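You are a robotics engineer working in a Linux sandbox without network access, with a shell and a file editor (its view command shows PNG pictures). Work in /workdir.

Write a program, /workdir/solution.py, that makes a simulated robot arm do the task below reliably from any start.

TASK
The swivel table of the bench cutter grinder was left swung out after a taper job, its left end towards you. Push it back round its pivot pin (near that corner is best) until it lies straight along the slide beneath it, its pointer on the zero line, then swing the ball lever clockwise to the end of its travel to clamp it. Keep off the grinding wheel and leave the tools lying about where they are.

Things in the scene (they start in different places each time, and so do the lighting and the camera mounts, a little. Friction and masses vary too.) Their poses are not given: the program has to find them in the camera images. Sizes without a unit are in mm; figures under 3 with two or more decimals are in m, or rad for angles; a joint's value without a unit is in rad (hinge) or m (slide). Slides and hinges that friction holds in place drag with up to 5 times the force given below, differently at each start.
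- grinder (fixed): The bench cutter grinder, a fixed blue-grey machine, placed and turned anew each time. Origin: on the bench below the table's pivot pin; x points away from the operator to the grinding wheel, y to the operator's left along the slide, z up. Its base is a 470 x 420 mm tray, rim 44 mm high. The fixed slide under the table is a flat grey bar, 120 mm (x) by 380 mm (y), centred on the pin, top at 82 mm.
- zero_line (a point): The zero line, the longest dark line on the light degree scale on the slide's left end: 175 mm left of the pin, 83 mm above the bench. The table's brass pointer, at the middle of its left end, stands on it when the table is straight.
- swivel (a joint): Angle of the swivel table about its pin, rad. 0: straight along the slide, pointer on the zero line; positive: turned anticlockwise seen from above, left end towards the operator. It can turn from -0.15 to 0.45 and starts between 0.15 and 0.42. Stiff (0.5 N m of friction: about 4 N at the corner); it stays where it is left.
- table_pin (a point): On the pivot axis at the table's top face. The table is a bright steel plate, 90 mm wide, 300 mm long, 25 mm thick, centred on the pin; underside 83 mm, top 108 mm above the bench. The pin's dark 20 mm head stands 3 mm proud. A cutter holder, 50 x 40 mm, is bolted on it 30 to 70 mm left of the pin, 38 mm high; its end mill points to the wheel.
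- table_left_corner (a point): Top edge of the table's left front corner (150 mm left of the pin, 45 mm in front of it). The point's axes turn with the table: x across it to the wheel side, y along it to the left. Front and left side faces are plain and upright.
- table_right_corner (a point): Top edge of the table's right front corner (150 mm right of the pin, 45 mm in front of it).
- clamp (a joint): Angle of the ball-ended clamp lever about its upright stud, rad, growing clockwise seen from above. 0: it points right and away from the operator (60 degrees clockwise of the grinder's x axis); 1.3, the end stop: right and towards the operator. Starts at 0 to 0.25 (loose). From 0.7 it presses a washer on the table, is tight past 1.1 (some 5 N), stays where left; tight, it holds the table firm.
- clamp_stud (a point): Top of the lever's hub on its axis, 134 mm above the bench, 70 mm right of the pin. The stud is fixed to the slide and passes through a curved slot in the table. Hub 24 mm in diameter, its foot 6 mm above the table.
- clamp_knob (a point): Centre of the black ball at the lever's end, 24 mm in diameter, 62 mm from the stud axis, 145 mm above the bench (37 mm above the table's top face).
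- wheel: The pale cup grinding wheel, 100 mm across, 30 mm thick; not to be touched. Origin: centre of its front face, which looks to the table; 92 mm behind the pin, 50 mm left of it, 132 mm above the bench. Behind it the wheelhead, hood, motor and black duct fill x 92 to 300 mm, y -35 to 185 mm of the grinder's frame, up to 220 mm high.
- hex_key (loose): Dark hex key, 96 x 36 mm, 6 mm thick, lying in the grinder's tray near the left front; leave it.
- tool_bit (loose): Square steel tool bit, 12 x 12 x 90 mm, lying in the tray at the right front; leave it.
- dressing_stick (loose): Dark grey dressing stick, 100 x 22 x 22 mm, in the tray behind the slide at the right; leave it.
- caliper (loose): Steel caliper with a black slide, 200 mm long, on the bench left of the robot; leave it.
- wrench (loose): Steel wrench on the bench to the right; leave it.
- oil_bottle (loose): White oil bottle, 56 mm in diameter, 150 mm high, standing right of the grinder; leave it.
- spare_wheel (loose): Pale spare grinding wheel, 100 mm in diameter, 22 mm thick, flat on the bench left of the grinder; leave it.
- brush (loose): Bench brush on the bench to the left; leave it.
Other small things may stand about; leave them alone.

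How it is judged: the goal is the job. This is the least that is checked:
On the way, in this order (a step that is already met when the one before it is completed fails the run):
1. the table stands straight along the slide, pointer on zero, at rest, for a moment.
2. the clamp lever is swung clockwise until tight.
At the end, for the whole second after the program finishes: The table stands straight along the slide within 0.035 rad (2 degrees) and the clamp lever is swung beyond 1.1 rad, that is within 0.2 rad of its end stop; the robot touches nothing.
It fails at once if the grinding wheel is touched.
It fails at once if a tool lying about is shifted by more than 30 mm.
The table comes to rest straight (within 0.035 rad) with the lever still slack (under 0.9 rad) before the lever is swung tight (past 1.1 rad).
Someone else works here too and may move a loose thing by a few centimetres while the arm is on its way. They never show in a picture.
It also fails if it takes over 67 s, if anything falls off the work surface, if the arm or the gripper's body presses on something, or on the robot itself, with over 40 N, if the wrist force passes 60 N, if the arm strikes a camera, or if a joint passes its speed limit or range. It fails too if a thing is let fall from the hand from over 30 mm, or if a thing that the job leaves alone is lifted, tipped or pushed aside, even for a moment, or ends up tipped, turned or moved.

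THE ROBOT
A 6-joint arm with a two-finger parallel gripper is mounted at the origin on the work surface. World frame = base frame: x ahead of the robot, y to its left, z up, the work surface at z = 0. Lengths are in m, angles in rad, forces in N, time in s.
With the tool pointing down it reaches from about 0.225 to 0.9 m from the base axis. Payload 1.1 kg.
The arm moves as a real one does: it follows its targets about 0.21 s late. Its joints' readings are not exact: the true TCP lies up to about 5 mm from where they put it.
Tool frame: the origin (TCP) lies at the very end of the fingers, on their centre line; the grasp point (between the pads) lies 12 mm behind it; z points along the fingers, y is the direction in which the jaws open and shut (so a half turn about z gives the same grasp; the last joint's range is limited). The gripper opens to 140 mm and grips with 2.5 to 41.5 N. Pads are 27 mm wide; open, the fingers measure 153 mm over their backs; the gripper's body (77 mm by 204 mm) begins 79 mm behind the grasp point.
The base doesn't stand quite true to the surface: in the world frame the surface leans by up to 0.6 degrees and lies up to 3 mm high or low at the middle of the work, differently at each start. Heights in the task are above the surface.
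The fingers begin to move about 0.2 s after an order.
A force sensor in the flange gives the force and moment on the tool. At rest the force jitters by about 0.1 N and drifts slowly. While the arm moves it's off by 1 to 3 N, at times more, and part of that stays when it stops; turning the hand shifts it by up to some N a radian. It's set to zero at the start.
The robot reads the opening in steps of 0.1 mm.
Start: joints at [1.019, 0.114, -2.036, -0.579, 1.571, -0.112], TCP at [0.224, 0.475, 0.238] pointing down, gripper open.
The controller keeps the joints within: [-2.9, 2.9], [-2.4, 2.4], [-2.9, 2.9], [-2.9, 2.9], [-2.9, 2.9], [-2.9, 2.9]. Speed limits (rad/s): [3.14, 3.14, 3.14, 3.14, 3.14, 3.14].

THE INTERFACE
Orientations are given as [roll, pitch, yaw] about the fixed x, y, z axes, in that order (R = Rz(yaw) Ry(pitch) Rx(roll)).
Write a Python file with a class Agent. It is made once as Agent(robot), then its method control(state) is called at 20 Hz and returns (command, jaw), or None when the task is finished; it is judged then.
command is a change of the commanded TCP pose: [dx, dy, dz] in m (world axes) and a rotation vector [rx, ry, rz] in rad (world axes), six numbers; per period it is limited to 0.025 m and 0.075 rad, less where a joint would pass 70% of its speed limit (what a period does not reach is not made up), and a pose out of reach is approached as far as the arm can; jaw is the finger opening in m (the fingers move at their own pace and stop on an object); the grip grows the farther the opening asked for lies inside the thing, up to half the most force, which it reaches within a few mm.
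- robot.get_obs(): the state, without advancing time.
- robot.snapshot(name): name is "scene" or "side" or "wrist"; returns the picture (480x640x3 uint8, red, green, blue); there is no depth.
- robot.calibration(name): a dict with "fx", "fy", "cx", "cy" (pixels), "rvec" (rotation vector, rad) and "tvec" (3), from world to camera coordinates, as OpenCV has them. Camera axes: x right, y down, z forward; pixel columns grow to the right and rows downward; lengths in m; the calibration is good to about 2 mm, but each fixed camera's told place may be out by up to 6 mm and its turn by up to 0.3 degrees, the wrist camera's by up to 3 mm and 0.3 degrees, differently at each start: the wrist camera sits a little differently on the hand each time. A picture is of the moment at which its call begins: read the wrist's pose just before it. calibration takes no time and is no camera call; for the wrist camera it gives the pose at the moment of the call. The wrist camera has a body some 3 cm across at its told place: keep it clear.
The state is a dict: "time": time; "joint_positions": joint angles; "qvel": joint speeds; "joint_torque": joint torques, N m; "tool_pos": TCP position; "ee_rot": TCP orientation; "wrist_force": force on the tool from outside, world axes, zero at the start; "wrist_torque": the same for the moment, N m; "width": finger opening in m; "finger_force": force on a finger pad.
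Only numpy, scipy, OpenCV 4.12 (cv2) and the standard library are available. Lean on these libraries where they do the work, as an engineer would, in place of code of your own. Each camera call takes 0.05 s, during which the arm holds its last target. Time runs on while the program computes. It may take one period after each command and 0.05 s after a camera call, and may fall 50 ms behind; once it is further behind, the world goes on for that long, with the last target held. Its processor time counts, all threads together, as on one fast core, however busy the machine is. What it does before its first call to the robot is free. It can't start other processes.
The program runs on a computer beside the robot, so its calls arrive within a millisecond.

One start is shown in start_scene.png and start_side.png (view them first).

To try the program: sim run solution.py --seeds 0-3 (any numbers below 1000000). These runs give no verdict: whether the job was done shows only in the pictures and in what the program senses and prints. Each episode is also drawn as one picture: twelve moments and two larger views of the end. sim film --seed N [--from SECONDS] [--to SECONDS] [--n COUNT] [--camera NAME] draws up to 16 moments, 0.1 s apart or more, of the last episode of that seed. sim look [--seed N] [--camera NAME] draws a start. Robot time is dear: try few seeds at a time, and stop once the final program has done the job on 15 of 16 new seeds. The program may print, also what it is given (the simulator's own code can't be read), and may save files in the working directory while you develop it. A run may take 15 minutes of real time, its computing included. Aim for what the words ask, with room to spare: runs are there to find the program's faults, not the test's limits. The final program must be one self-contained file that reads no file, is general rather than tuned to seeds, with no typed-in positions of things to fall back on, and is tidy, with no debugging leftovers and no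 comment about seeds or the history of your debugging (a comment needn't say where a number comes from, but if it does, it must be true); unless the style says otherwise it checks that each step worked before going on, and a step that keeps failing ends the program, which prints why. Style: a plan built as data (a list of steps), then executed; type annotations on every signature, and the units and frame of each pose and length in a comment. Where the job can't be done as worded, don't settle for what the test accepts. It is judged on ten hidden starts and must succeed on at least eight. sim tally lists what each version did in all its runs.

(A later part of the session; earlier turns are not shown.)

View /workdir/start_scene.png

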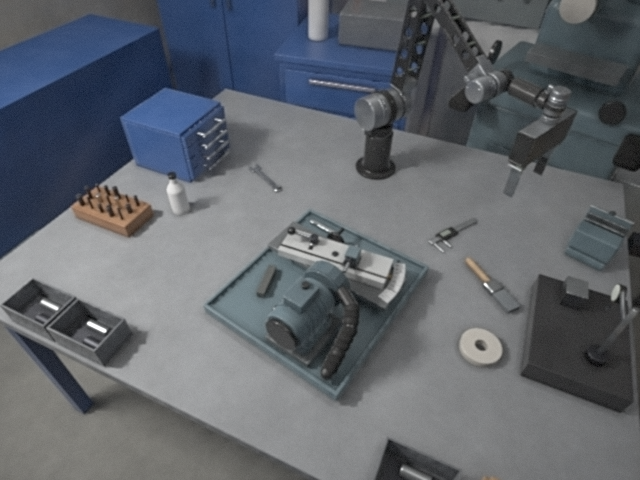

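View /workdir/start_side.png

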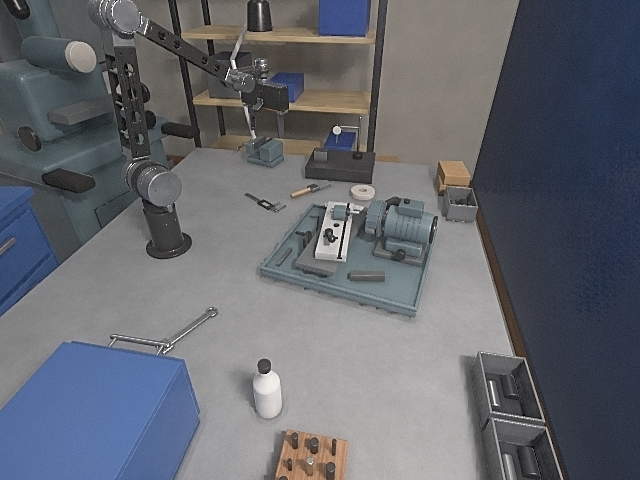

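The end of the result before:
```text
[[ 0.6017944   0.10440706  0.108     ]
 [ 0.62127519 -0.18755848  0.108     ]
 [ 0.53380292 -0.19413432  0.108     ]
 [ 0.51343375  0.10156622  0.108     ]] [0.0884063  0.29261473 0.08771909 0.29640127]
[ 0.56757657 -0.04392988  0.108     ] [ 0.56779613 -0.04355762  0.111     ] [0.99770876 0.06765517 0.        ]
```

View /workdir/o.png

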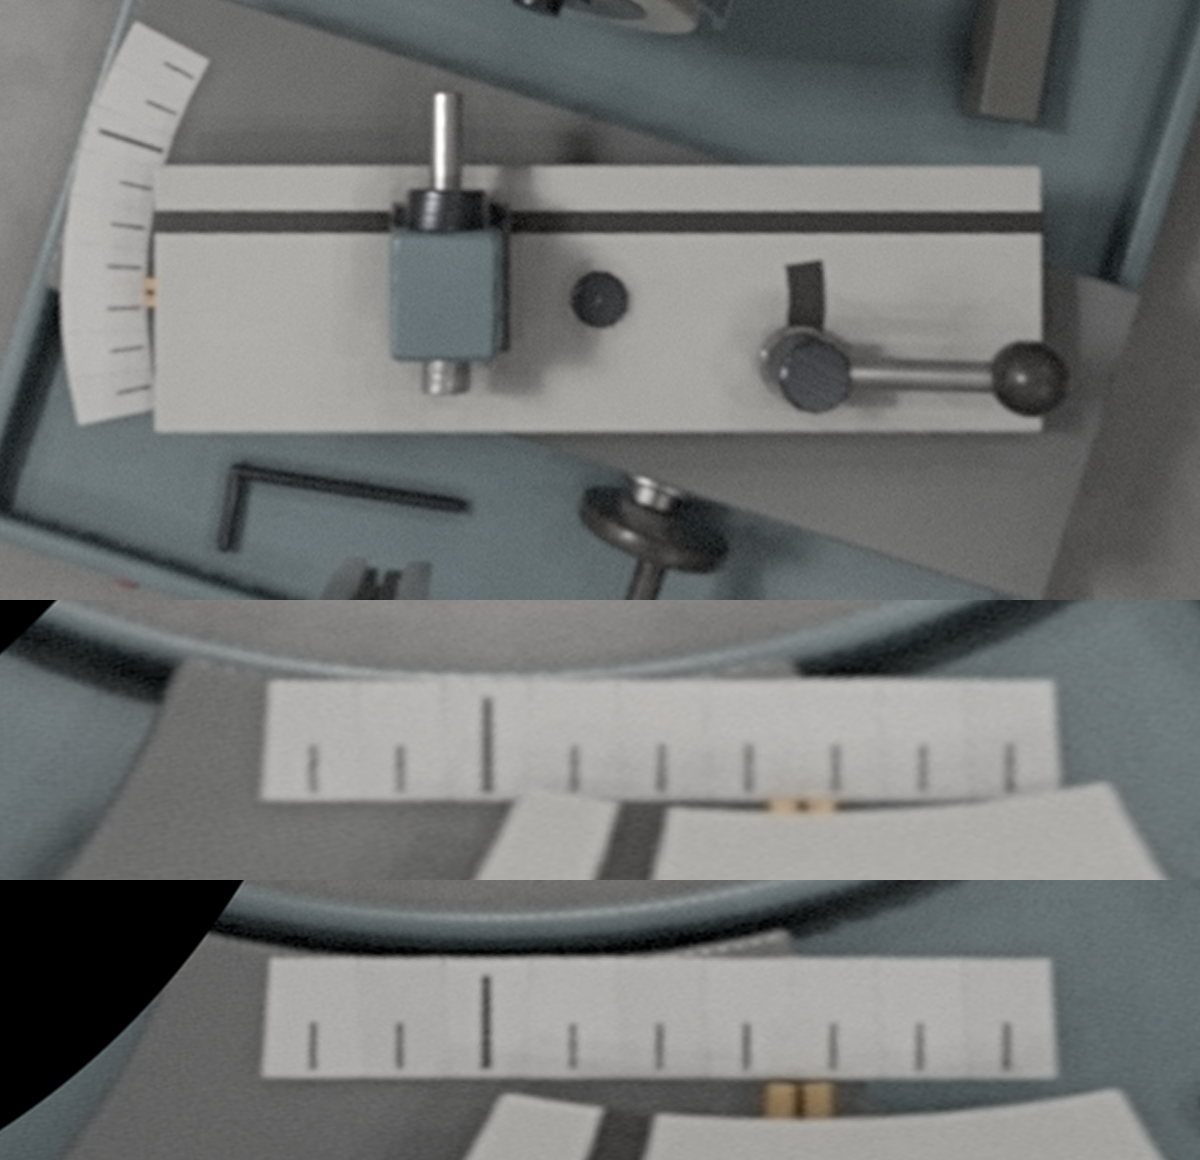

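```bash
cd /workdir; cat > solution.py <<'E'
"""Push the cutter grinder's swivel table straight, then clamp it with the ball lever.

The fixed cameras find the table roughly. The wrist camera then fits the table's
edges, reads the degree scale and finds the lever's ball. Both jobs are done by
pushing with the shut fingers, and each is checked from above afterwards.

Units are m, rad, N and s. Frames:
  world    the robot's base: x ahead, y left, z up.
  table    origin on the pivot axis in the table's top face; x across the table
           to the wheel, y along it to the left, z up. It turns with the table.
  slide    the table frame as it is when the table is straight.
  tool     origin at the TCP; z along the fingers, y the way the jaws open.
"""
from __future__ import annotations

from typing import Any, Callable, Generator, NamedTuple

import cv2
import numpy as np
from scipy.ndimage import gaussian_filter1d, map_coordinates, maximum_filter, median_filter
from scipy.optimize import least_squares
from scipy.spatial.transform import Rotation

Array = np.ndarray
Command = tuple[Array, float]  # TCP pose change (m, rad, world axes), jaw opening (m)
Motion = Generator[Command, None, None]

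# The table (m, table frame unless said otherwise).
TABLE_TOP = 0.108  # above the bench
HALF_WIDTH, HALF_LENGTH = 0.045, 0.150
SLOT_X = (0.0225, 0.0295)  # sides of the dark T-slot
PIN_RADIUS, PIN_Z = 0.010, 0.003
HOLDER_HALF_X, HOLDER_Y = 0.025, (0.030, 0.070)

# The degree scale (slide frame; radii in m from the pin, angles in rad from +y).
SCALE_Z = -0.025
TICK_ANGLES = np.radians(np.arange(-10, 31, 5))
TICK_RADII = (0.165, 0.173)  # every line crosses this band
ZERO_RADII = (0.177, 0.184)  # only the zero line crosses this one

# The clamp lever (m and rad, slide frame).
STUD = np.array([0.0, -0.070, 0.037])  # on the stud's axis, level with the ball
LEVER_LENGTH, BALL_RADIUS = 0.062, 0.012
LEVER_ZERO = np.radians(-60)  # heading of the lever at clamp angle 0
LEVER_STOP = 1.3

# The shut fingers (m, tool frame): half their size near the tip, along x and y.
FINGER_HALF_X, FINGER_HALF_Y = 0.0135, 0.008
JAW_SHUT = 0.0

# Places for the TCP (m, table frame).
OVERVIEW = np.array([-0.065, 0.019, 0.170])  # puts the wrist camera over the pin
CLEAR_Z = 0.085  # above the holder, the ball and the wheel
TABLE_PUSH_Y, TABLE_PUSH_Z = 0.130, -0.014
LEVER_PUSH_Z = 0.024
STANDOFF = 0.012  # gap between the fingers and a part when they come down beside it
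LEVER_YAW_MAX = np.radians(-80)  # tool yaw (slide frame) that keeps the hand off the wheelhead

# Tolerances (rad).
SWIVEL_AIM, SWIVEL_OK = 0.004, 0.014
LEVER_OK = 0.05

# Peak speeds (m/s, rad/s), times (s) and forces (N).
TRAVEL_SPEED, DESCENT_SPEED, PUSH_SPEED, TURN_SPEED = 0.35, 0.10, 0.04, 1.3
PERIOD, SETTLE_TIME = 0.05, 0.5
BUMP_FORCE, PUSH_FORCE = 10.0, 42.0


class StepFailed(Exception):
    """A step did not work; the message says why."""


class Frame(NamedTuple):
    """An upright frame in the world. Also a TCP pose with the fingers pointing down."""

    origin: Array  # m, world
    yaw: float  # rad, about world z

    def to_world(self, points: Array) -> Array:
        """Points (m) from this frame to the world."""
        return self.origin + np.asarray(points) @ Rotation.from_euler("z", self.yaw).as_matrix().T

    def turned(self, angle: float) -> Frame:
        """This frame turned anticlockwise by angle (rad) about its own z."""
        return Frame(self.origin, self.yaw + angle)


class Grinder(NamedTuple):
    """The machine as it was measured."""

    table: Frame
    swivel: float  # rad, anticlockwise from straight
    clamp: float  # rad, clockwise from the lever's loose end

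    @property
    def slide(self) -> Frame:
        return self.table.turned(-self.swivel)


def xyz(x: Array | float, y: Array | float, z: Array | float) -> Array:
    """Broadcast three coordinates into an array of points."""
    return np.stack(np.broadcast_arrays(x, y, z), axis=-1).astype(float)


def heading(angle: Array | float) -> Array:
    """Level unit vectors at angle (rad) anticlockwise of x."""
    return xyz(np.cos(angle), np.sin(angle), 0.0)


# ---------------------------------------------------------------------- vision

class View:
    """One picture with its calibration, sampled at world points."""

    # Where the shut hand shows in the wrist picture (pixels), with a margin.
    HAND_OUTLINE = np.array([[232, 278], [304, 278], [312, 430], [420, 430], [420, 480],
                             [0, 480], [0, 430], [150, 430]], np.int32)

    def __init__(self, robot: Any, camera: str) -> None:
        calibration = robot.calibration(camera)
        # Steel stands out best from the blue-grey paint in the red channel.
        red = robot.snapshot(camera)[..., 0].astype(np.float32)
        self.image = np.log(cv2.GaussianBlur(red, (0, 0), 0.7) + 30.0)
        if camera == "wrist":
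            cv2.fillPoly(self.image, [self.HAND_OUTLINE], float("nan"))
        self.rotation = Rotation.from_rotvec(calibration["rvec"]).as_matrix()  # world to camera
        self.centre = -self.rotation.T @ calibration["tvec"]  # m, world
        self.focal = np.array([calibration["fx"], calibration["fy"]])  # pixels
        self.principal = np.array([calibration["cx"], calibration["cy"]])  # pixels

    def sample(self, points: Array) -> Array:
        """Log brightness at points (m, world); NaN where they are out of sight."""
        rays = (points - self.centre) @ self.rotation.T
        pixels = rays[..., :2] / rays[..., 2:] * self.focal + self.principal
        return map_coordinates(self.image, [pixels[..., 1], pixels[..., 0]], order=1, cval=np.nan)


def table_template(yaw: float, cell: float) -> tuple[Array, Array]:
    """Plan view of the table at yaw (rad, world) on a grid of pitch cell (m), and its mask."""
    border = 0.016  # m of darker surroundings
    count = int(np.hypot(HALF_WIDTH + border, HALF_LENGTH + border) / cell)
    axis = np.arange(-count, count + 1) * cell
    x, y, _ = np.moveaxis(Frame(np.zeros(3), -yaw).to_world(xyz(axis[:, None], axis, 0.0)), -1, 0)
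    plate = (abs(x) < HALF_WIDTH) & (abs(y) < HALF_LENGTH)
    slot = (x > SLOT_X[0]) & (x < SLOT_X[1])
    holder = (abs(x) < HOLDER_HALF_X) & (y > HOLDER_Y[0]) & (y < HOLDER_Y[1])
    bright = plate & ~slot & ~holder & (np.hypot(x, y) > PIN_RADIUS)
    # No border at the left end, where the scale is as bright as the table.
    mask = (abs(x) < HALF_WIDTH + border) & (y > -HALF_LENGTH - border) & (y < HALF_LENGTH)
    return bright.astype(np.float32), mask.astype(np.float32)


def search_table(views: list[View], centre: Array, reach: float, yaws: Array, cell: float) -> Frame:
    """Best match of the table's outline within reach (m) of centre (m, world).

    yaws (rad, world) are the headings to try; cell (m) is the pitch of the search.
    """
    margin = table_template(0.0, cell)[0].shape[0] // 2
    count = int(reach / cell) + margin
    axis = np.arange(-count, count + 1) * cell
    grid = centre + xyz(axis[:, None], axis, 0.0)
    plans = [view.sample(grid) for view in views]
    plans = [np.nan_to_num(plan - np.nanmedian(plan)) for plan in plans]
    scores = []
    for yaw in yaws:
        template, mask = table_template(yaw, cell)
        matches = [cv2.matchTemplate(plan, template, cv2.TM_CCOEFF_NORMED, mask=mask) for plan in plans]
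        matches = [np.where((abs(match) <= 1) & (plan[margin:-margin, margin:-margin] != 0), match, 0.0)
                   for match, plan in zip(matches, plans)]
        # The cameras disagree a little, so a peak also counts for the cells beside it.
        scores.append(np.mean([(match + maximum_filter(match, 3)) / 2 for match in matches], axis=0))
    scores = np.array(scores)
    turn, row, column = np.unravel_index(scores.argmax(), scores.shape)
    if scores.max() < 0.25:
        raise StepFailed(f"nothing looks like the table (best match {scores.max():.2f})")
    return Frame(grid[row + margin, column + margin], float(yaws[turn]))


def table_edges() -> tuple[Array, Array]:
    """Points (m, table frame) on the top face's edges, and normals towards the bright side."""
    along = np.arange(-0.144, 0.145, 0.004)
    along = along[(along < HOLDER_Y[0] - 0.008) | (along > HOLDER_Y[1] + 0.012)]
    across = np.arange(-0.041, 0.020, 0.003)
    around = heading(np.linspace(0, 2 * np.pi, 24, endpoint=False))
    edges = [
        (xyz(-HALF_WIDTH, along, 0.0), [1, 0, 0]),
        (xyz(HALF_WIDTH, along, 0.0), [-1, 0, 0]),
        (xyz(SLOT_X[0], along, 0.0), [-1, 0, 0]),
        (xyz(SLOT_X[1], along, 0.0), [1, 0, 0]),
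        (xyz(across, HALF_LENGTH, 0.0), [0, -1, 0]),
        (xyz(across, -HALF_LENGTH, 0.0), [0, 1, 0]),
        (PIN_RADIUS * around + [0, 0, PIN_Z], around),
    ]
    return (np.vstack([points for points, _ in edges]),
            np.vstack([np.broadcast_to(normal, points.shape) for points, normal in edges]))


def fit_table(view: View, guess: Frame) -> Frame:
    """Refine the table's frame, height included, on the edges in a wrist picture."""
    points, normals = table_edges()
    table = guess
    for reach in (0.006, 0.003, 0.002):  # m searched to either side of each edge
        offsets = np.arange(-reach, reach, 0.0001)
        probes = table.to_world(points[:, None] + offsets[:, None] * normals[:, None])
        brightness = np.exp(view.sample(probes))
        slope = gaussian_filter1d(brightness, 4, order=1, mode="nearest")
        slope = np.nan_to_num(slope / brightness.mean(axis=1, keepdims=True))
        found = slope.max(axis=1) > 0.006
        if found.sum() < 30:
            raise StepFailed("too few of the table's edges are in sight")
        rays = probes[found, slope[found].argmax(axis=1)] - view.centre

        def misfit(pose: Array) -> Array:
            """Edge distances (m) for pose = x, y, z (m), yaw (rad), world; then a pull to the guess."""
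            model = Frame(pose[:3], pose[3]).to_world(points[found])
            seen = view.centre + rays * (model[:, 2:] - view.centre[2]) / rays[:, 2:]
            gaps = np.sum((seen - model) * Frame(np.zeros(3), pose[3]).to_world(normals[found]), axis=1)
            return np.r_[gaps, 0.1 * (pose[:3] - guess.origin)]

        fit = least_squares(misfit, np.r_[table.origin, table.yaw], loss="cauchy",
                            f_scale=reach / 5, x_scale=[1, 1, 1, 10], gtol=1e-12)
        table = Frame(fit.x[:3], float(fit.x[3]))
    agreement = np.mean(abs(fit.fun[:-3]) < 0.001)
    if agreement < 0.6:
        raise StepFailed(f"only {agreement:.0%} of the edges seen fit the table")
    return table


def read_swivel(view: View, table: Frame) -> float:
    """The table's angle (rad) from the zero line of the degree scale."""
    angles = np.arange(-0.8, 0.8, 0.0005)  # rad from the table's +y

    def darkness(band: tuple[float, float]) -> Array:
        """How much darker than its surroundings each radial line is, between two radii (m)."""
        radii = np.linspace(*band, 9)[:, None, None]
        points = radii * heading(angles + np.pi / 2) + [0, 0, SCALE_Z]
        profile = np.median(view.sample(table.to_world(points)), axis=0)
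        flanks = np.minimum(np.roll(profile, 26), np.roll(profile, -26))
        return gaussian_filter1d(np.nan_to_num(flanks - profile).clip(0), 3)

    ticks, zero = darkness(TICK_RADII), darkness(ZERO_RADII)
    swivels = np.arange(-0.2, 0.5, 0.0005)
    comb = np.interp(TICK_ANGLES[:, None] - swivels, angles, ticks).mean(axis=0)
    line = np.interp(-swivels, angles, np.sqrt(zero * ticks))
    best = np.argmax(line * comb)
    if line[best] < 0.06:
        raise StepFailed("the zero line cannot be seen")
    return float(swivels[best])


def read_clamp(view: View, slide: Frame) -> float:
    """The lever's angle (rad): where on its arc the outline of a dark ball fits best."""
    clamps = np.arange(-0.15, LEVER_STOP + 0.15, 0.004)
    lengths = LEVER_LENGTH + np.linspace(-0.002, 0.002, 7)[:, None, None]
    centres = slide.to_world(STUD + lengths * heading(LEVER_ZERO - clamps))[:, :, None]
    sight = centres - view.centre
    sight /= np.linalg.norm(sight, axis=-1, keepdims=True)
    spokes = np.cross(sight, heading(np.linspace(0, 2 * np.pi, 40, endpoint=False)))
    spokes /= np.linalg.norm(spokes, axis=-1, keepdims=True)
    outside, inside = (view.sample(centres + (BALL_RADIUS + side) * spokes) for side in (0.0007, -0.0007))
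    contrast = np.tanh(np.nan_to_num(outside - inside) / 0.3).mean(axis=-1).max(axis=0)
    if contrast.max() < 0.25:
        raise StepFailed("the lever's ball cannot be seen")
    return float(clamps[gaussian_filter1d(contrast, 1).argmax()])


# ------------------------------------------------------------------- TCP poses

def table_push_pose(slide: Frame, swivel: float, end: float) -> Frame:
    """TCP pose (world) touching the table's front face when it stands at swivel (rad).

    end is +1 by the left corner, which lessens the swivel, and -1 by the right one.
    """
    table = slide.turned(swivel)
    return Frame(table.to_world([-HALF_WIDTH - FINGER_HALF_X, end * TABLE_PUSH_Y, TABLE_PUSH_Z]), table.yaw)


def lever_push_pose(slide: Frame, clamp: float) -> Frame:
    """TCP pose (world) with a finger's back behind the ball when the lever is at clamp (rad)."""
    yaw = min(LEVER_ZERO - clamp, LEVER_YAW_MAX)
    ball = STUD + LEVER_LENGTH * heading(LEVER_ZERO - clamp)  # m, slide frame
    x, y, _ = ball + (BALL_RADIUS + FINGER_HALF_Y) * heading(yaw + np.pi / 2)
    return Frame(slide.to_world([x, y, LEVER_PUSH_Z]), slide.yaw + yaw)


def at_height(pose: Frame, z: float) -> Frame:
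    """The same pose at height z (m, world)."""
    return Frame(np.r_[pose.origin[:2], z], pose.yaw)


# ---------------------------------------------------------------------- motion

class Arm:
    """Smooth, force-guarded moves with the shut fingers pointing down."""

    def __init__(self, state: dict[str, Any]) -> None:
        self.state = state
        self.target = Frame(np.array(state["tool_pos"]), float(state["ee_rot"][2]))  # commanded TCP pose

    @property
    def force(self) -> Array:
        """Force on the tool (N, world axes). It has an offset: use differences."""
        return np.array(self.state["wrist_force"])

    def command(self, pose: Frame) -> Command:
        """The command that makes pose (world) the TCP's target."""
        change = np.r_[pose.origin - self.target.origin, 0.0, 0.0, pose.yaw - self.target.yaw]
        self.target = pose
        return change, JAW_SHUT

    def wait(self, duration: float = SETTLE_TIME) -> Motion:
        """Hold the target for duration (s)."""
        for _ in range(round(duration / PERIOD)):
            yield self.command(self.target)

    def follow(self, path: Callable[[float], Frame], start: float, end: float, speed: float,
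               guard: Callable[[], None] | None = None) -> Motion:
        """Run along the TCP poses path(start..end) (world) at up to speed (m/s)."""
        poses = [path(value) for value in np.linspace(start, end, 11)]
        length = 10 * np.linalg.norm(np.diff([pose.origin for pose in poses], axis=0), axis=1).max()
        turn = 10 * abs(np.diff([pose.yaw for pose in poses])).max()
        duration = max(1.5 * length / speed, 1.5 * turn / TURN_SPEED, 0.3)
        for share in np.linspace(0, 1, int(duration / PERIOD) + 2)[1:]:
            if guard:
                guard()
            yield self.command(path(start + (end - start) * share ** 2 * (3 - 2 * share)))

    def move(self, goal: Frame, speed: float = TRAVEL_SPEED,
             guard: Callable[[], None] | None = None) -> Motion:
        """Go straight to the TCP pose goal (world) at up to speed (m/s)."""
        origin, yaw = self.target

        def line(share: float) -> Frame:
            return Frame(origin + share * (goal.origin - origin), yaw + share * (goal.yaw - yaw))

        yield from self.follow(line, 0.0, 1.0, speed, guard)

    def force_guard(self, limit: float, fault: str) -> Callable[[], None]:
        """A check that fails with fault once the force has changed by limit (N) from now."""
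        unloaded = self.force

        def guard() -> None:
            if np.linalg.norm(self.force - unloaded) > limit:
                raise StepFailed(f"{fault} (over {limit:.0f} N)")

        return guard


# -------------------------------------------------------------------- the plan

class Step(NamedTuple):
    """One entry of the plan: actions run in order, then a check; repeated if any fails."""

    name: str
    actions: list[Callable[[], Motion]]
    check: Callable[[], None] | None = None
    tries: int = 3


class Agent:
    """Builds the plan and executes it, one command per control period."""

    rough_table: Frame  # from the fixed cameras
    grinder: Grinder  # from the wrist camera

    def __init__(self, robot: Any) -> None:
        cv2.setNumThreads(1)
        self.robot = robot
        self.arm = Arm(robot.get_obs())
        plan = [
            Step("find the grinder", [self.locate, self.survey]),
            Step("straighten the table", [self.push_table, self.inspect], self.check_straight),
            Step("clamp the table", [self.push_lever, self.inspect], self.check_clamped),
            Step("confirm the table has not moved", [], self.check_straight, tries=1),
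        ]
        self.commands = self.execute(plan)

    def control(self, state: dict[str, Any]) -> Command | None:
        self.arm.state = state
        return next(self.commands, None)

    def execute(self, plan: list[Step]) -> Motion:
        """Run the steps in order; a step that uses up its tries ends the program."""
        for step in plan:
            for attempt in range(1, step.tries + 1):
                try:
                    for action in step.actions:
                        yield from action()
                    if step.check:
                        step.check()
                    break
                except StepFailed as fault:
                    print(f"{step.name}, try {attempt} of {step.tries}: {fault}")
            else:
                print(f"Stopped: could not {step.name}.")
                return
            print(f"{step.name}: done (swivel {self.grinder.swivel:.3f} rad, "
                  f"lever {self.grinder.clamp:.2f} rad)")

    def locate(self) -> Motion:
        """Search the bench ahead of the robot for the table with both fixed cameras."""
        yield from self.arm.wait(0.1)
        views = [View(self.robot, camera) for camera in ("scene", "side")]
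        middle_of_reach = np.array([0.56, 0.0, TABLE_TOP])  # m, world
        self.rough_table = search_table(views, middle_of_reach, 0.34, np.arange(-0.7, 1.3, 0.06), 0.005)

    def survey(self) -> Motion:
        """Look down on the roughly known table and measure the machine."""
        rough = self.rough_table
        yield from self.go_to_overview(rough)
        view = View(self.robot, "wrist")
        yaws = rough.yaw + np.arange(-0.12, 0.13, 0.02)
        self.measure(view, search_table([view], rough.origin, 0.04, yaws, 0.002))

    def inspect(self) -> Motion:
        """Measure the machine again from above, with the hand clear of it."""
        yield from self.go_to_overview(self.grinder.table)
        self.measure(View(self.robot, "wrist"), self.grinder.table)

    def go_to_overview(self, table: Frame) -> Motion:
        yield from self.arm.move(Frame(table.to_world(OVERVIEW), table.yaw))
        yield from self.arm.wait()

    def measure(self, view: View, guess: Frame) -> None:
        table = fit_table(view, guess)
        swivel = read_swivel(view, table)
        self.grinder = Grinder(table, swivel, read_clamp(view, table.turned(-swivel)))

    def come_down(self, pose: Frame) -> Motion:
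        yield from self.arm.move(at_height(pose, self.grinder.table.origin[2] + CLEAR_Z))
        yield from self.arm.wait(0.3)
        yield from self.arm.move(pose, DESCENT_SPEED, self.arm.force_guard(BUMP_FORCE, "bump"))
        yield from self.arm.wait(0.3)

    def rise(self) -> Motion:
        yield from self.arm.move(at_height(self.arm.target, self.grinder.table.origin[2] + CLEAR_Z), 0.2)

    def push_table(self) -> Motion:
        slide, swivel = self.grinder.slide, self.grinder.swivel
        end = float(np.sign(swivel))
        path = lambda a: table_push_pose(slide, a, end)
        at = swivel + end * STANDOFF / TABLE_PUSH_Y
        yield from self.come_down(path(at))
        guard = self.arm.force_guard(PUSH_FORCE, "the table does not give")
        goal = end * 0.06
        for _ in range(7):
            yield from self.arm.follow(path, at, goal, PUSH_SPEED, guard)
            yield from self.arm.wait()
            at = goal
            view = View(self.robot, "wrist")
            swivel = read_swivel(view, fit_table(view, slide.turned(at)))
            print('T', at, swivel)
            if end * swivel < SWIVEL_AIM:
                break
            goal = at - (0.75 if abs(swivel) > 0.02 else 1) * swivel
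        self.grinder = Grinder(slide.turned(swivel), swivel, self.grinder.clamp)
        yield from self.arm.follow(path, at, at + end * STANDOFF / TABLE_PUSH_Y, PUSH_SPEED)
        yield from self.rise()

    def push_lever(self) -> Motion:
        slide = self.grinder.slide
        path = lambda a: lever_push_pose(slide, a)
        at = self.grinder.clamp - STANDOFF / LEVER_LENGTH
        yield from self.come_down(path(at))
        guard = self.arm.force_guard(PUSH_FORCE, "the lever does not give")
        for goal in np.arange(1.15, 1.42, 0.03):
            try:
                yield from self.arm.follow(path, at, goal, PUSH_SPEED, guard)
            except StepFailed:
                break
            yield from self.arm.wait()
            at = goal
            view = View(self.robot, "wrist")
            try:
                print('L', at, self.arm.force, read_clamp(view, fit_table(view, slide)))
            except StepFailed as e:
                print(e)
        yield from self.arm.follow(path, at, at - 0.3, PUSH_SPEED)
        yield from self.rise()

    def check_straight(self) -> None:
        if abs(self.grinder.swivel) > SWIVEL_OK:
            raise StepFailed(f"the table stands {self.grinder.swivel:.3f} rad off the zero line")

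    def check_clamped(self) -> None:
        if self.grinder.clamp < LEVER_STOP - LEVER_OK:
            raise StepFailed(f"the lever is at {self.grinder.clamp:.2f} rad, short of its stop")
E
cat > off.py <<'E'
import pickle,glob,time,sys
from solution import *
class Rb:
    def __init__(s,x):s.x=x
    def calibration(s,n):return s.x[0]
    def snapshot(s,n):return s.x[1]
def prof(fr,ev,arg):
    if ev=='return':
        L=fr.f_locals;n=fr.f_code.co_name
        if n=='search_table':
            s=L['scores'].max(0).copy();b=s.max();r,c=L['row'],L['column'];s[max(r-10,0):r+11,max(c-10,0):c+11]=0;print('  match %.2f second %.2f'%(b,s.max()))
        if n=='fit_table':print('  n',L['found'].sum(),L.get('agreement'))
        if n=='read_swivel':print('  line',L['line'][L['best']])
        if n=='read_clamp':print('  ball',L['contrast'].max())
sys.setprofile(prof)
for f in sorted(glob.glob('d0/*'))+sorted(glob.glob('d1/*')):
    d=pickle.load(open(f,'rb'));t=time.time()
    r=search_table([View(Rb(d[n]),n) for n in('scene','side')],np.array([.56,0,.108]),.34,np.arange(-.7,1.3,.06),.005);print(f,r,time.time()-t)
    if 'w0' in d:
        v=View(Rb(d['w0']),'wrist');g=search_table([v],r.origin,.04,r.yaw+np.arange(-.12,.13,.02),.002);T=fit_table(v,g);s=read_swivel(v,T);print(g,T,s,read_clamp(v,T.turned(-s)),time.time()-t)
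        v=View(Rb(d['w1']),'wrist');T=fit_table(v,T);print(T,read_swivel(v,T))
E
python3 off.py
```

```text
  match 0.58 second 0.37
d0/191718.pkl Frame(origin=array([0.63 , 0.   , 0.108]), yaw=0.08000000000000074) 0.6329395771026611
  match 0.55 second 0.29
d0/195347.pkl Frame(origin=array([ 0.595, -0.09 ,  0.108]), yaw=0.5000000000000011) 0.6181268692016602
  match 0.53 second 0.39
d0/217091.pkl Frame(origin=array([ 0.605, -0.05 ,  0.108]), yaw=0.08000000000000074) 0.6019742488861084
  match 0.56 second 0.33
d0/234635.pkl Frame(origin=array([ 0.56 , -0.055,  0.108]), yaw=0.20000000000000084) 0.5168271064758301
  match 0.52 second 0.39
d0/237037.pkl Frame(origin=array([ 0.58 , -0.04 ,  0.108]), yaw=0.08000000000000074) 0.6836609840393066
  match 0.51 second 0.34
d0/243275.pkl Frame(origin=array([0.62 , 0.06 , 0.108]), yaw=0.020000000000000684) 0.6521797180175781
  match 0.55 second 0.29
d1/195347.pkl Frame(origin=array([ 0.595, -0.09 ,  0.108]), yaw=0.5000000000000011) 0.6016855239868164
  match 0.69 second 0.57
  n 275 0.9963636363636363
  line 0.23707902431443645
  ball 0.61358416
Frame(origin=array([ 0.587, -0.086,  0.108]), yaw=0.5200000000000011) Frame(origin=array([ 0.5868292 , -0.08642211,  0.10305599]), yaw=0.5254447418036076) 0.3085000000000004 0.062000000000000194 0.889915943145752
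  n 150 0.9933333333333333
  line 0.3147139847269214
Frame(origin=array([ 0.5878102 , -0.0865202 ,  0.10354735]), yaw=0.5282675668215366) 0.31100000000000044
  match 0.53 second 0.39
d1/217091.pkl Frame(origin=array([ 0.605, -0.05 ,  0.108]), yaw=0.08000000000000074) 0.6130123138427734
  match 0.69 second 0.58
  n 289 0.9896193771626297
  line 0.27257004380193767
  ball 0.687778
Frame(origin=array([ 0.601, -0.048,  0.108]), yaw=0.08000000000000076) Frame(origin=array([ 0.60174091, -0.0476315 ,  0.10634145]), yaw=0.08251077145770754) 0.36950000000000055 0.22200000000000034 0.8489317893981934
  n 178 1.0
  line 0.4785043895231397
Frame(origin=array([ 0.60279402, -0.04846345,  0.10603162]), yaw=0.08255585864853965) 0.3710000000000005
  match 0.52 second 0.39
d1/237037.pkl Frame(origin=array([ 0.58 , -0.04 ,  0.108]), yaw=0.08000000000000074) 0.6766729354858398
  match 0.69 second 0.56
  n 287 0.9965156794425087
  line 0.2654173672196034
  ball 0.53791827
Frame(origin=array([ 0.568, -0.044,  0.108]), yaw=0.06000000000000076) Frame(origin=array([ 0.56735462, -0.04357453,  0.10246448]), yaw=0.06746924658030339) 0.3115000000000005 0.1860000000000003 0.9684569835662842
  n 191 1.0
  line 0.4044096469866787
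Frame(origin=array([ 0.56789016, -0.04388399,  0.10249811]), yaw=0.06726876293023473) 0.3125000000000004
```

```bash
cd /workdir; cat > tail.py <<'E'

import pickle as _p, os as _o
_A=Agent
class _R:
    def __init__(s,r): s.r=r; s.shots=[]
    def get_obs(s): return s.r.get_obs()
    def calibration(s,n): s.c=s.r.calibration(n); return s.c
    def snapshot(s,n):
        im=s.r.snapshot(n); s.shots.append((n,s.c,im,s.r.get_obs()['time'])); return im
class Agent(_A):
    def __init__(s,r):
        super().__init__(_R(r)); s.log=[]
    def control(s,st):
        c=super().control(st)
        s.log.append(np.r_[st['time'],st['tool_pos'],s.arm.target.origin,s.arm.target.yaw,st['wrist_force'],st['width'],st['joint_positions']])
        if c is None:
            _o.makedirs('d2',exist_ok=True); k=int(abs(s.robot.shots[0][1]['tvec'][0])*1e6); print('id',k)
            _p.dump((s.robot.shots,np.array(s.log)),open('d2/%d.pkl'%k,'wb'))
        return c
E
cat > sheet.py <<'E'
import pickle,sys,cv2,numpy as np
S,L=pickle.load(open('d2/%s.pkl'%sys.argv[1],'rb'))
I=[cv2.resize(s[2],(400,300),interpolation=cv2.INTER_AREA) for s in S if s[0]=='wrist']
while len(I)%4:I.append(I[0]*0)
cv2.imwrite('o.png',np.vstack([np.hstack(I[i:i+4]) for i in range(0,len(I),4)])[...,::-1])
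E
cat solution.py tail.py > dbg.py; sim run dbg.py --seeds 0-1; python3 sheet.py 217091
```

View /workdir/o.png

```text
seed 0: ran (33.7 s, 0.75 s of it while the program computed)
  peaks (forces smoothed over 0.04 s; joint_speed as a share of its limit): {'wrist_N': 52.38, 'joint_speed': 0.35}
  printed:
    find the grinder: done (swivel 0.369 rad, lever 0.22 rad)
    T 0.06 0.10400000000000026
    T -0.018000000000000196 0.02700000000000019
    T -0.03825000000000034 0.007000000000000173
    T -0.04525000000000051 -0.0004999999999998339
    straighten the table: done (swivel -0.002 rad, lever 0.23 rad)
    L 1.15 [ -3.29801442 -16.46733059   2.9449942 ] 1.0940000000000012
    L 1.18 [ -4.106048   -17.2061584    3.78236078] 1.1220000000000012
    L 1.21 [ -5.07711901 -17.73234497   3.90533282] 1.1460000000000012
    L 1.24 [ -5.47488129 -17.70186229   4.13873143] 1.1700000000000013
    L 1.27 [ -4.67855115 -17.78072449   3.52034796] 1.1940000000000013
    L 1.3 [  2.07690465 -21.63383939  -3.16134301] 1.1900000000000013
    L 1.33 [  9.81089771 -25.71128736  -9.52386467] 1.1860000000000013
    L 1.36 [ 17.57171356 -30.25706678 -18.06674386] 1.1860000000000013
    L 1.3900000000000001 [ 25.48474079 -34.31522673 -25.70502635] 1.1740000000000013
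    clamp the table: done (swivel -0.002 rad, lever 1.29 rad)
    confirm the table has not moved: done (swivel -0.002 rad, lever 1.29 rad)
    id 217091
seed 1: ran (32.2 s, 0.7 s of it while the program computed)
  peaks (forces smoothed over 0.04 s; joint_speed as a share of its limit): {'wrist_N': 43.13, 'joint_speed': 0.38}
  printed:
    find the grinder: done (swivel 0.309 rad, lever 0.06 rad)
    T 0.06 0.09500000000000025
    T -0.01125000000000019 0.023000000000000187
    T -0.02850000000000033 0.005500000000000171
    T -0.0340000000000005 1.6653345369377348e-16
    straighten the table: done (swivel -0.000 rad, lever 0.06 rad)
    L 1.15 [-2.93877206  9.97943574  2.69229033] 1.1100000000000012
    L 1.18 [-3.0185486  10.26284797  2.98979927] 1.1340000000000012
    L 1.21 [-2.59964708 10.60667666  2.93356903] 1.1580000000000013
    L 1.24 [-1.93192029 10.68849484  2.30053266] 1.1820000000000013
    L 1.27 [ 4.69030311  8.93853777 -3.18804543] 1.1860000000000013
    L 1.3 [ 15.13370119   5.31434406 -11.20437413] 1.1820000000000013
    L 1.33 [ 25.73984745   1.19945944 -19.62954465] 1.1820000000000013
    clamp the table: done (swivel -0.001 rad, lever 1.29 rad)
    confirm the table has not moved: done (swivel -0.001 rad, lever 1.29 rad)
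    id 195347
seed 0 drawn, picture: /workdir/pics/film_11_0.png
seed 1 drawn, picture: /workdir/pics/film_11_1.png
2 run
```

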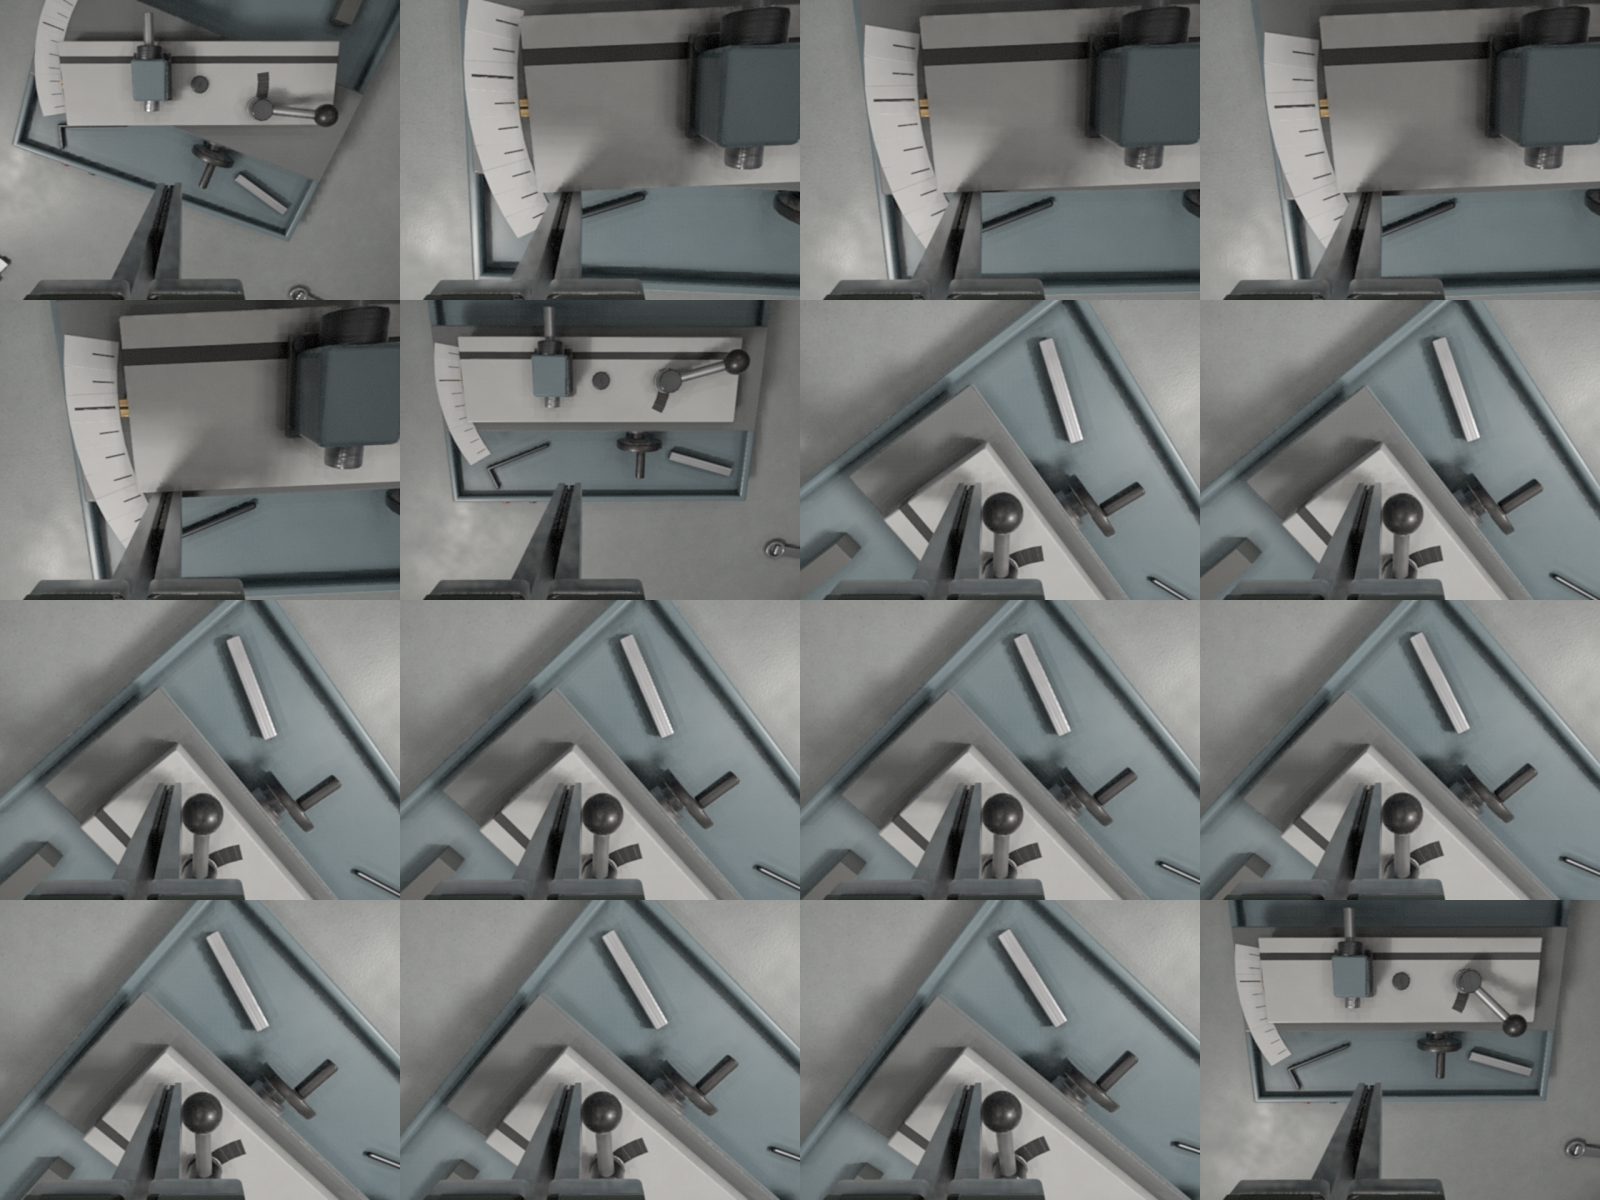

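```bash
cd /workdir; cat > ov.py <<'E'
import pickle,sys
from solution import *
class Rb:
    def __init__(s,x):s.x=x
    def calibration(s,n):return s.x[1]
    def snapshot(s,n):return s.x[2]
def draw(sh,T,sw,cl):
    v=View(Rb(sh),'wrist');im=sh[2].copy()
    def px(P):
        r=(P-v.centre)@v.rotation.T;return r[...,:2]/r[...,2:]*v.focal+v.principal,r[...,2]
    for p in px(T.to_world(table_edges()[0]))[0]:cv2.circle(im,tuple(np.round(p).astype(int).tolist()),1,(255,0,0),-1)
    for c,col in((cl,(0,255,0)),(1.3,(255,255,0))):
        p,z=px(T.turned(-sw).to_world(STUD+LEVER_LENGTH*heading(LEVER_ZERO-c)));cv2.circle(im,tuple(np.round(p).astype(int).tolist()),int(round(487*.012/z)),col,1)
    return im
if __name__=='__main__':
  S,L=pickle.load(open('d2/217091.pkl','rb'))
  v=View(Rb(S[-1]),'wrist');T=fit_table(v,Frame(np.array([.602,-.048,.106]),.0825-.37));sw=read_swivel(v,T);print(T)
  a=draw(S[-1],T,sw,read_clamp(v,T))
  v=View(Rb(S[12]),'wrist');T2=fit_table(v,T);print(T2,read_clamp(v,T));b=draw(S[12],T2,0,read_clamp(v,T2))
  v=View(Rb(S[6]),'wrist');T3=fit_table(v,T);print(T3)
  cv2.imwrite('o.png',np.vstack([np.hstack([a,b]),np.hstack([draw(S[6],T3,0,0),draw(S[12],T,0,1.3)])])[...,::-1])
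  np.set_printoptions(precision=2,suppress=True,linewidth=200)
  for l in L[80::5]:print('%.2f'%l[0],l[4:7]*1000,(l[1:4]-l[4:7])*1000,l[8:11],round(l[11]*1000,1))
E
python3 ov.py
```

View /workdir/o.png

View /workdir/pics/film_11_0.png

```text
Frame(origin=array([ 0.60200091, -0.0471075 ,  0.10639163]), yaw=-0.2879404031128614)
Traceback (most recent call last):
  File "/workdir/ov.py", line 19, in <module>
    v=View(Rb(S[12]),'wrist');T2=fit_table(v,T);print(T2,read_clamp(v,T));b=draw(S[12],T2,0,read_clamp(v,T2))
                                                         ~~~~~~~~~~^^^^^
  File "/workdir/solution.py", line 263, in read_clamp
    raise StepFailed("the lever's ball cannot be seen")
solution.StepFailed: the lever's ball cannot be seen
```

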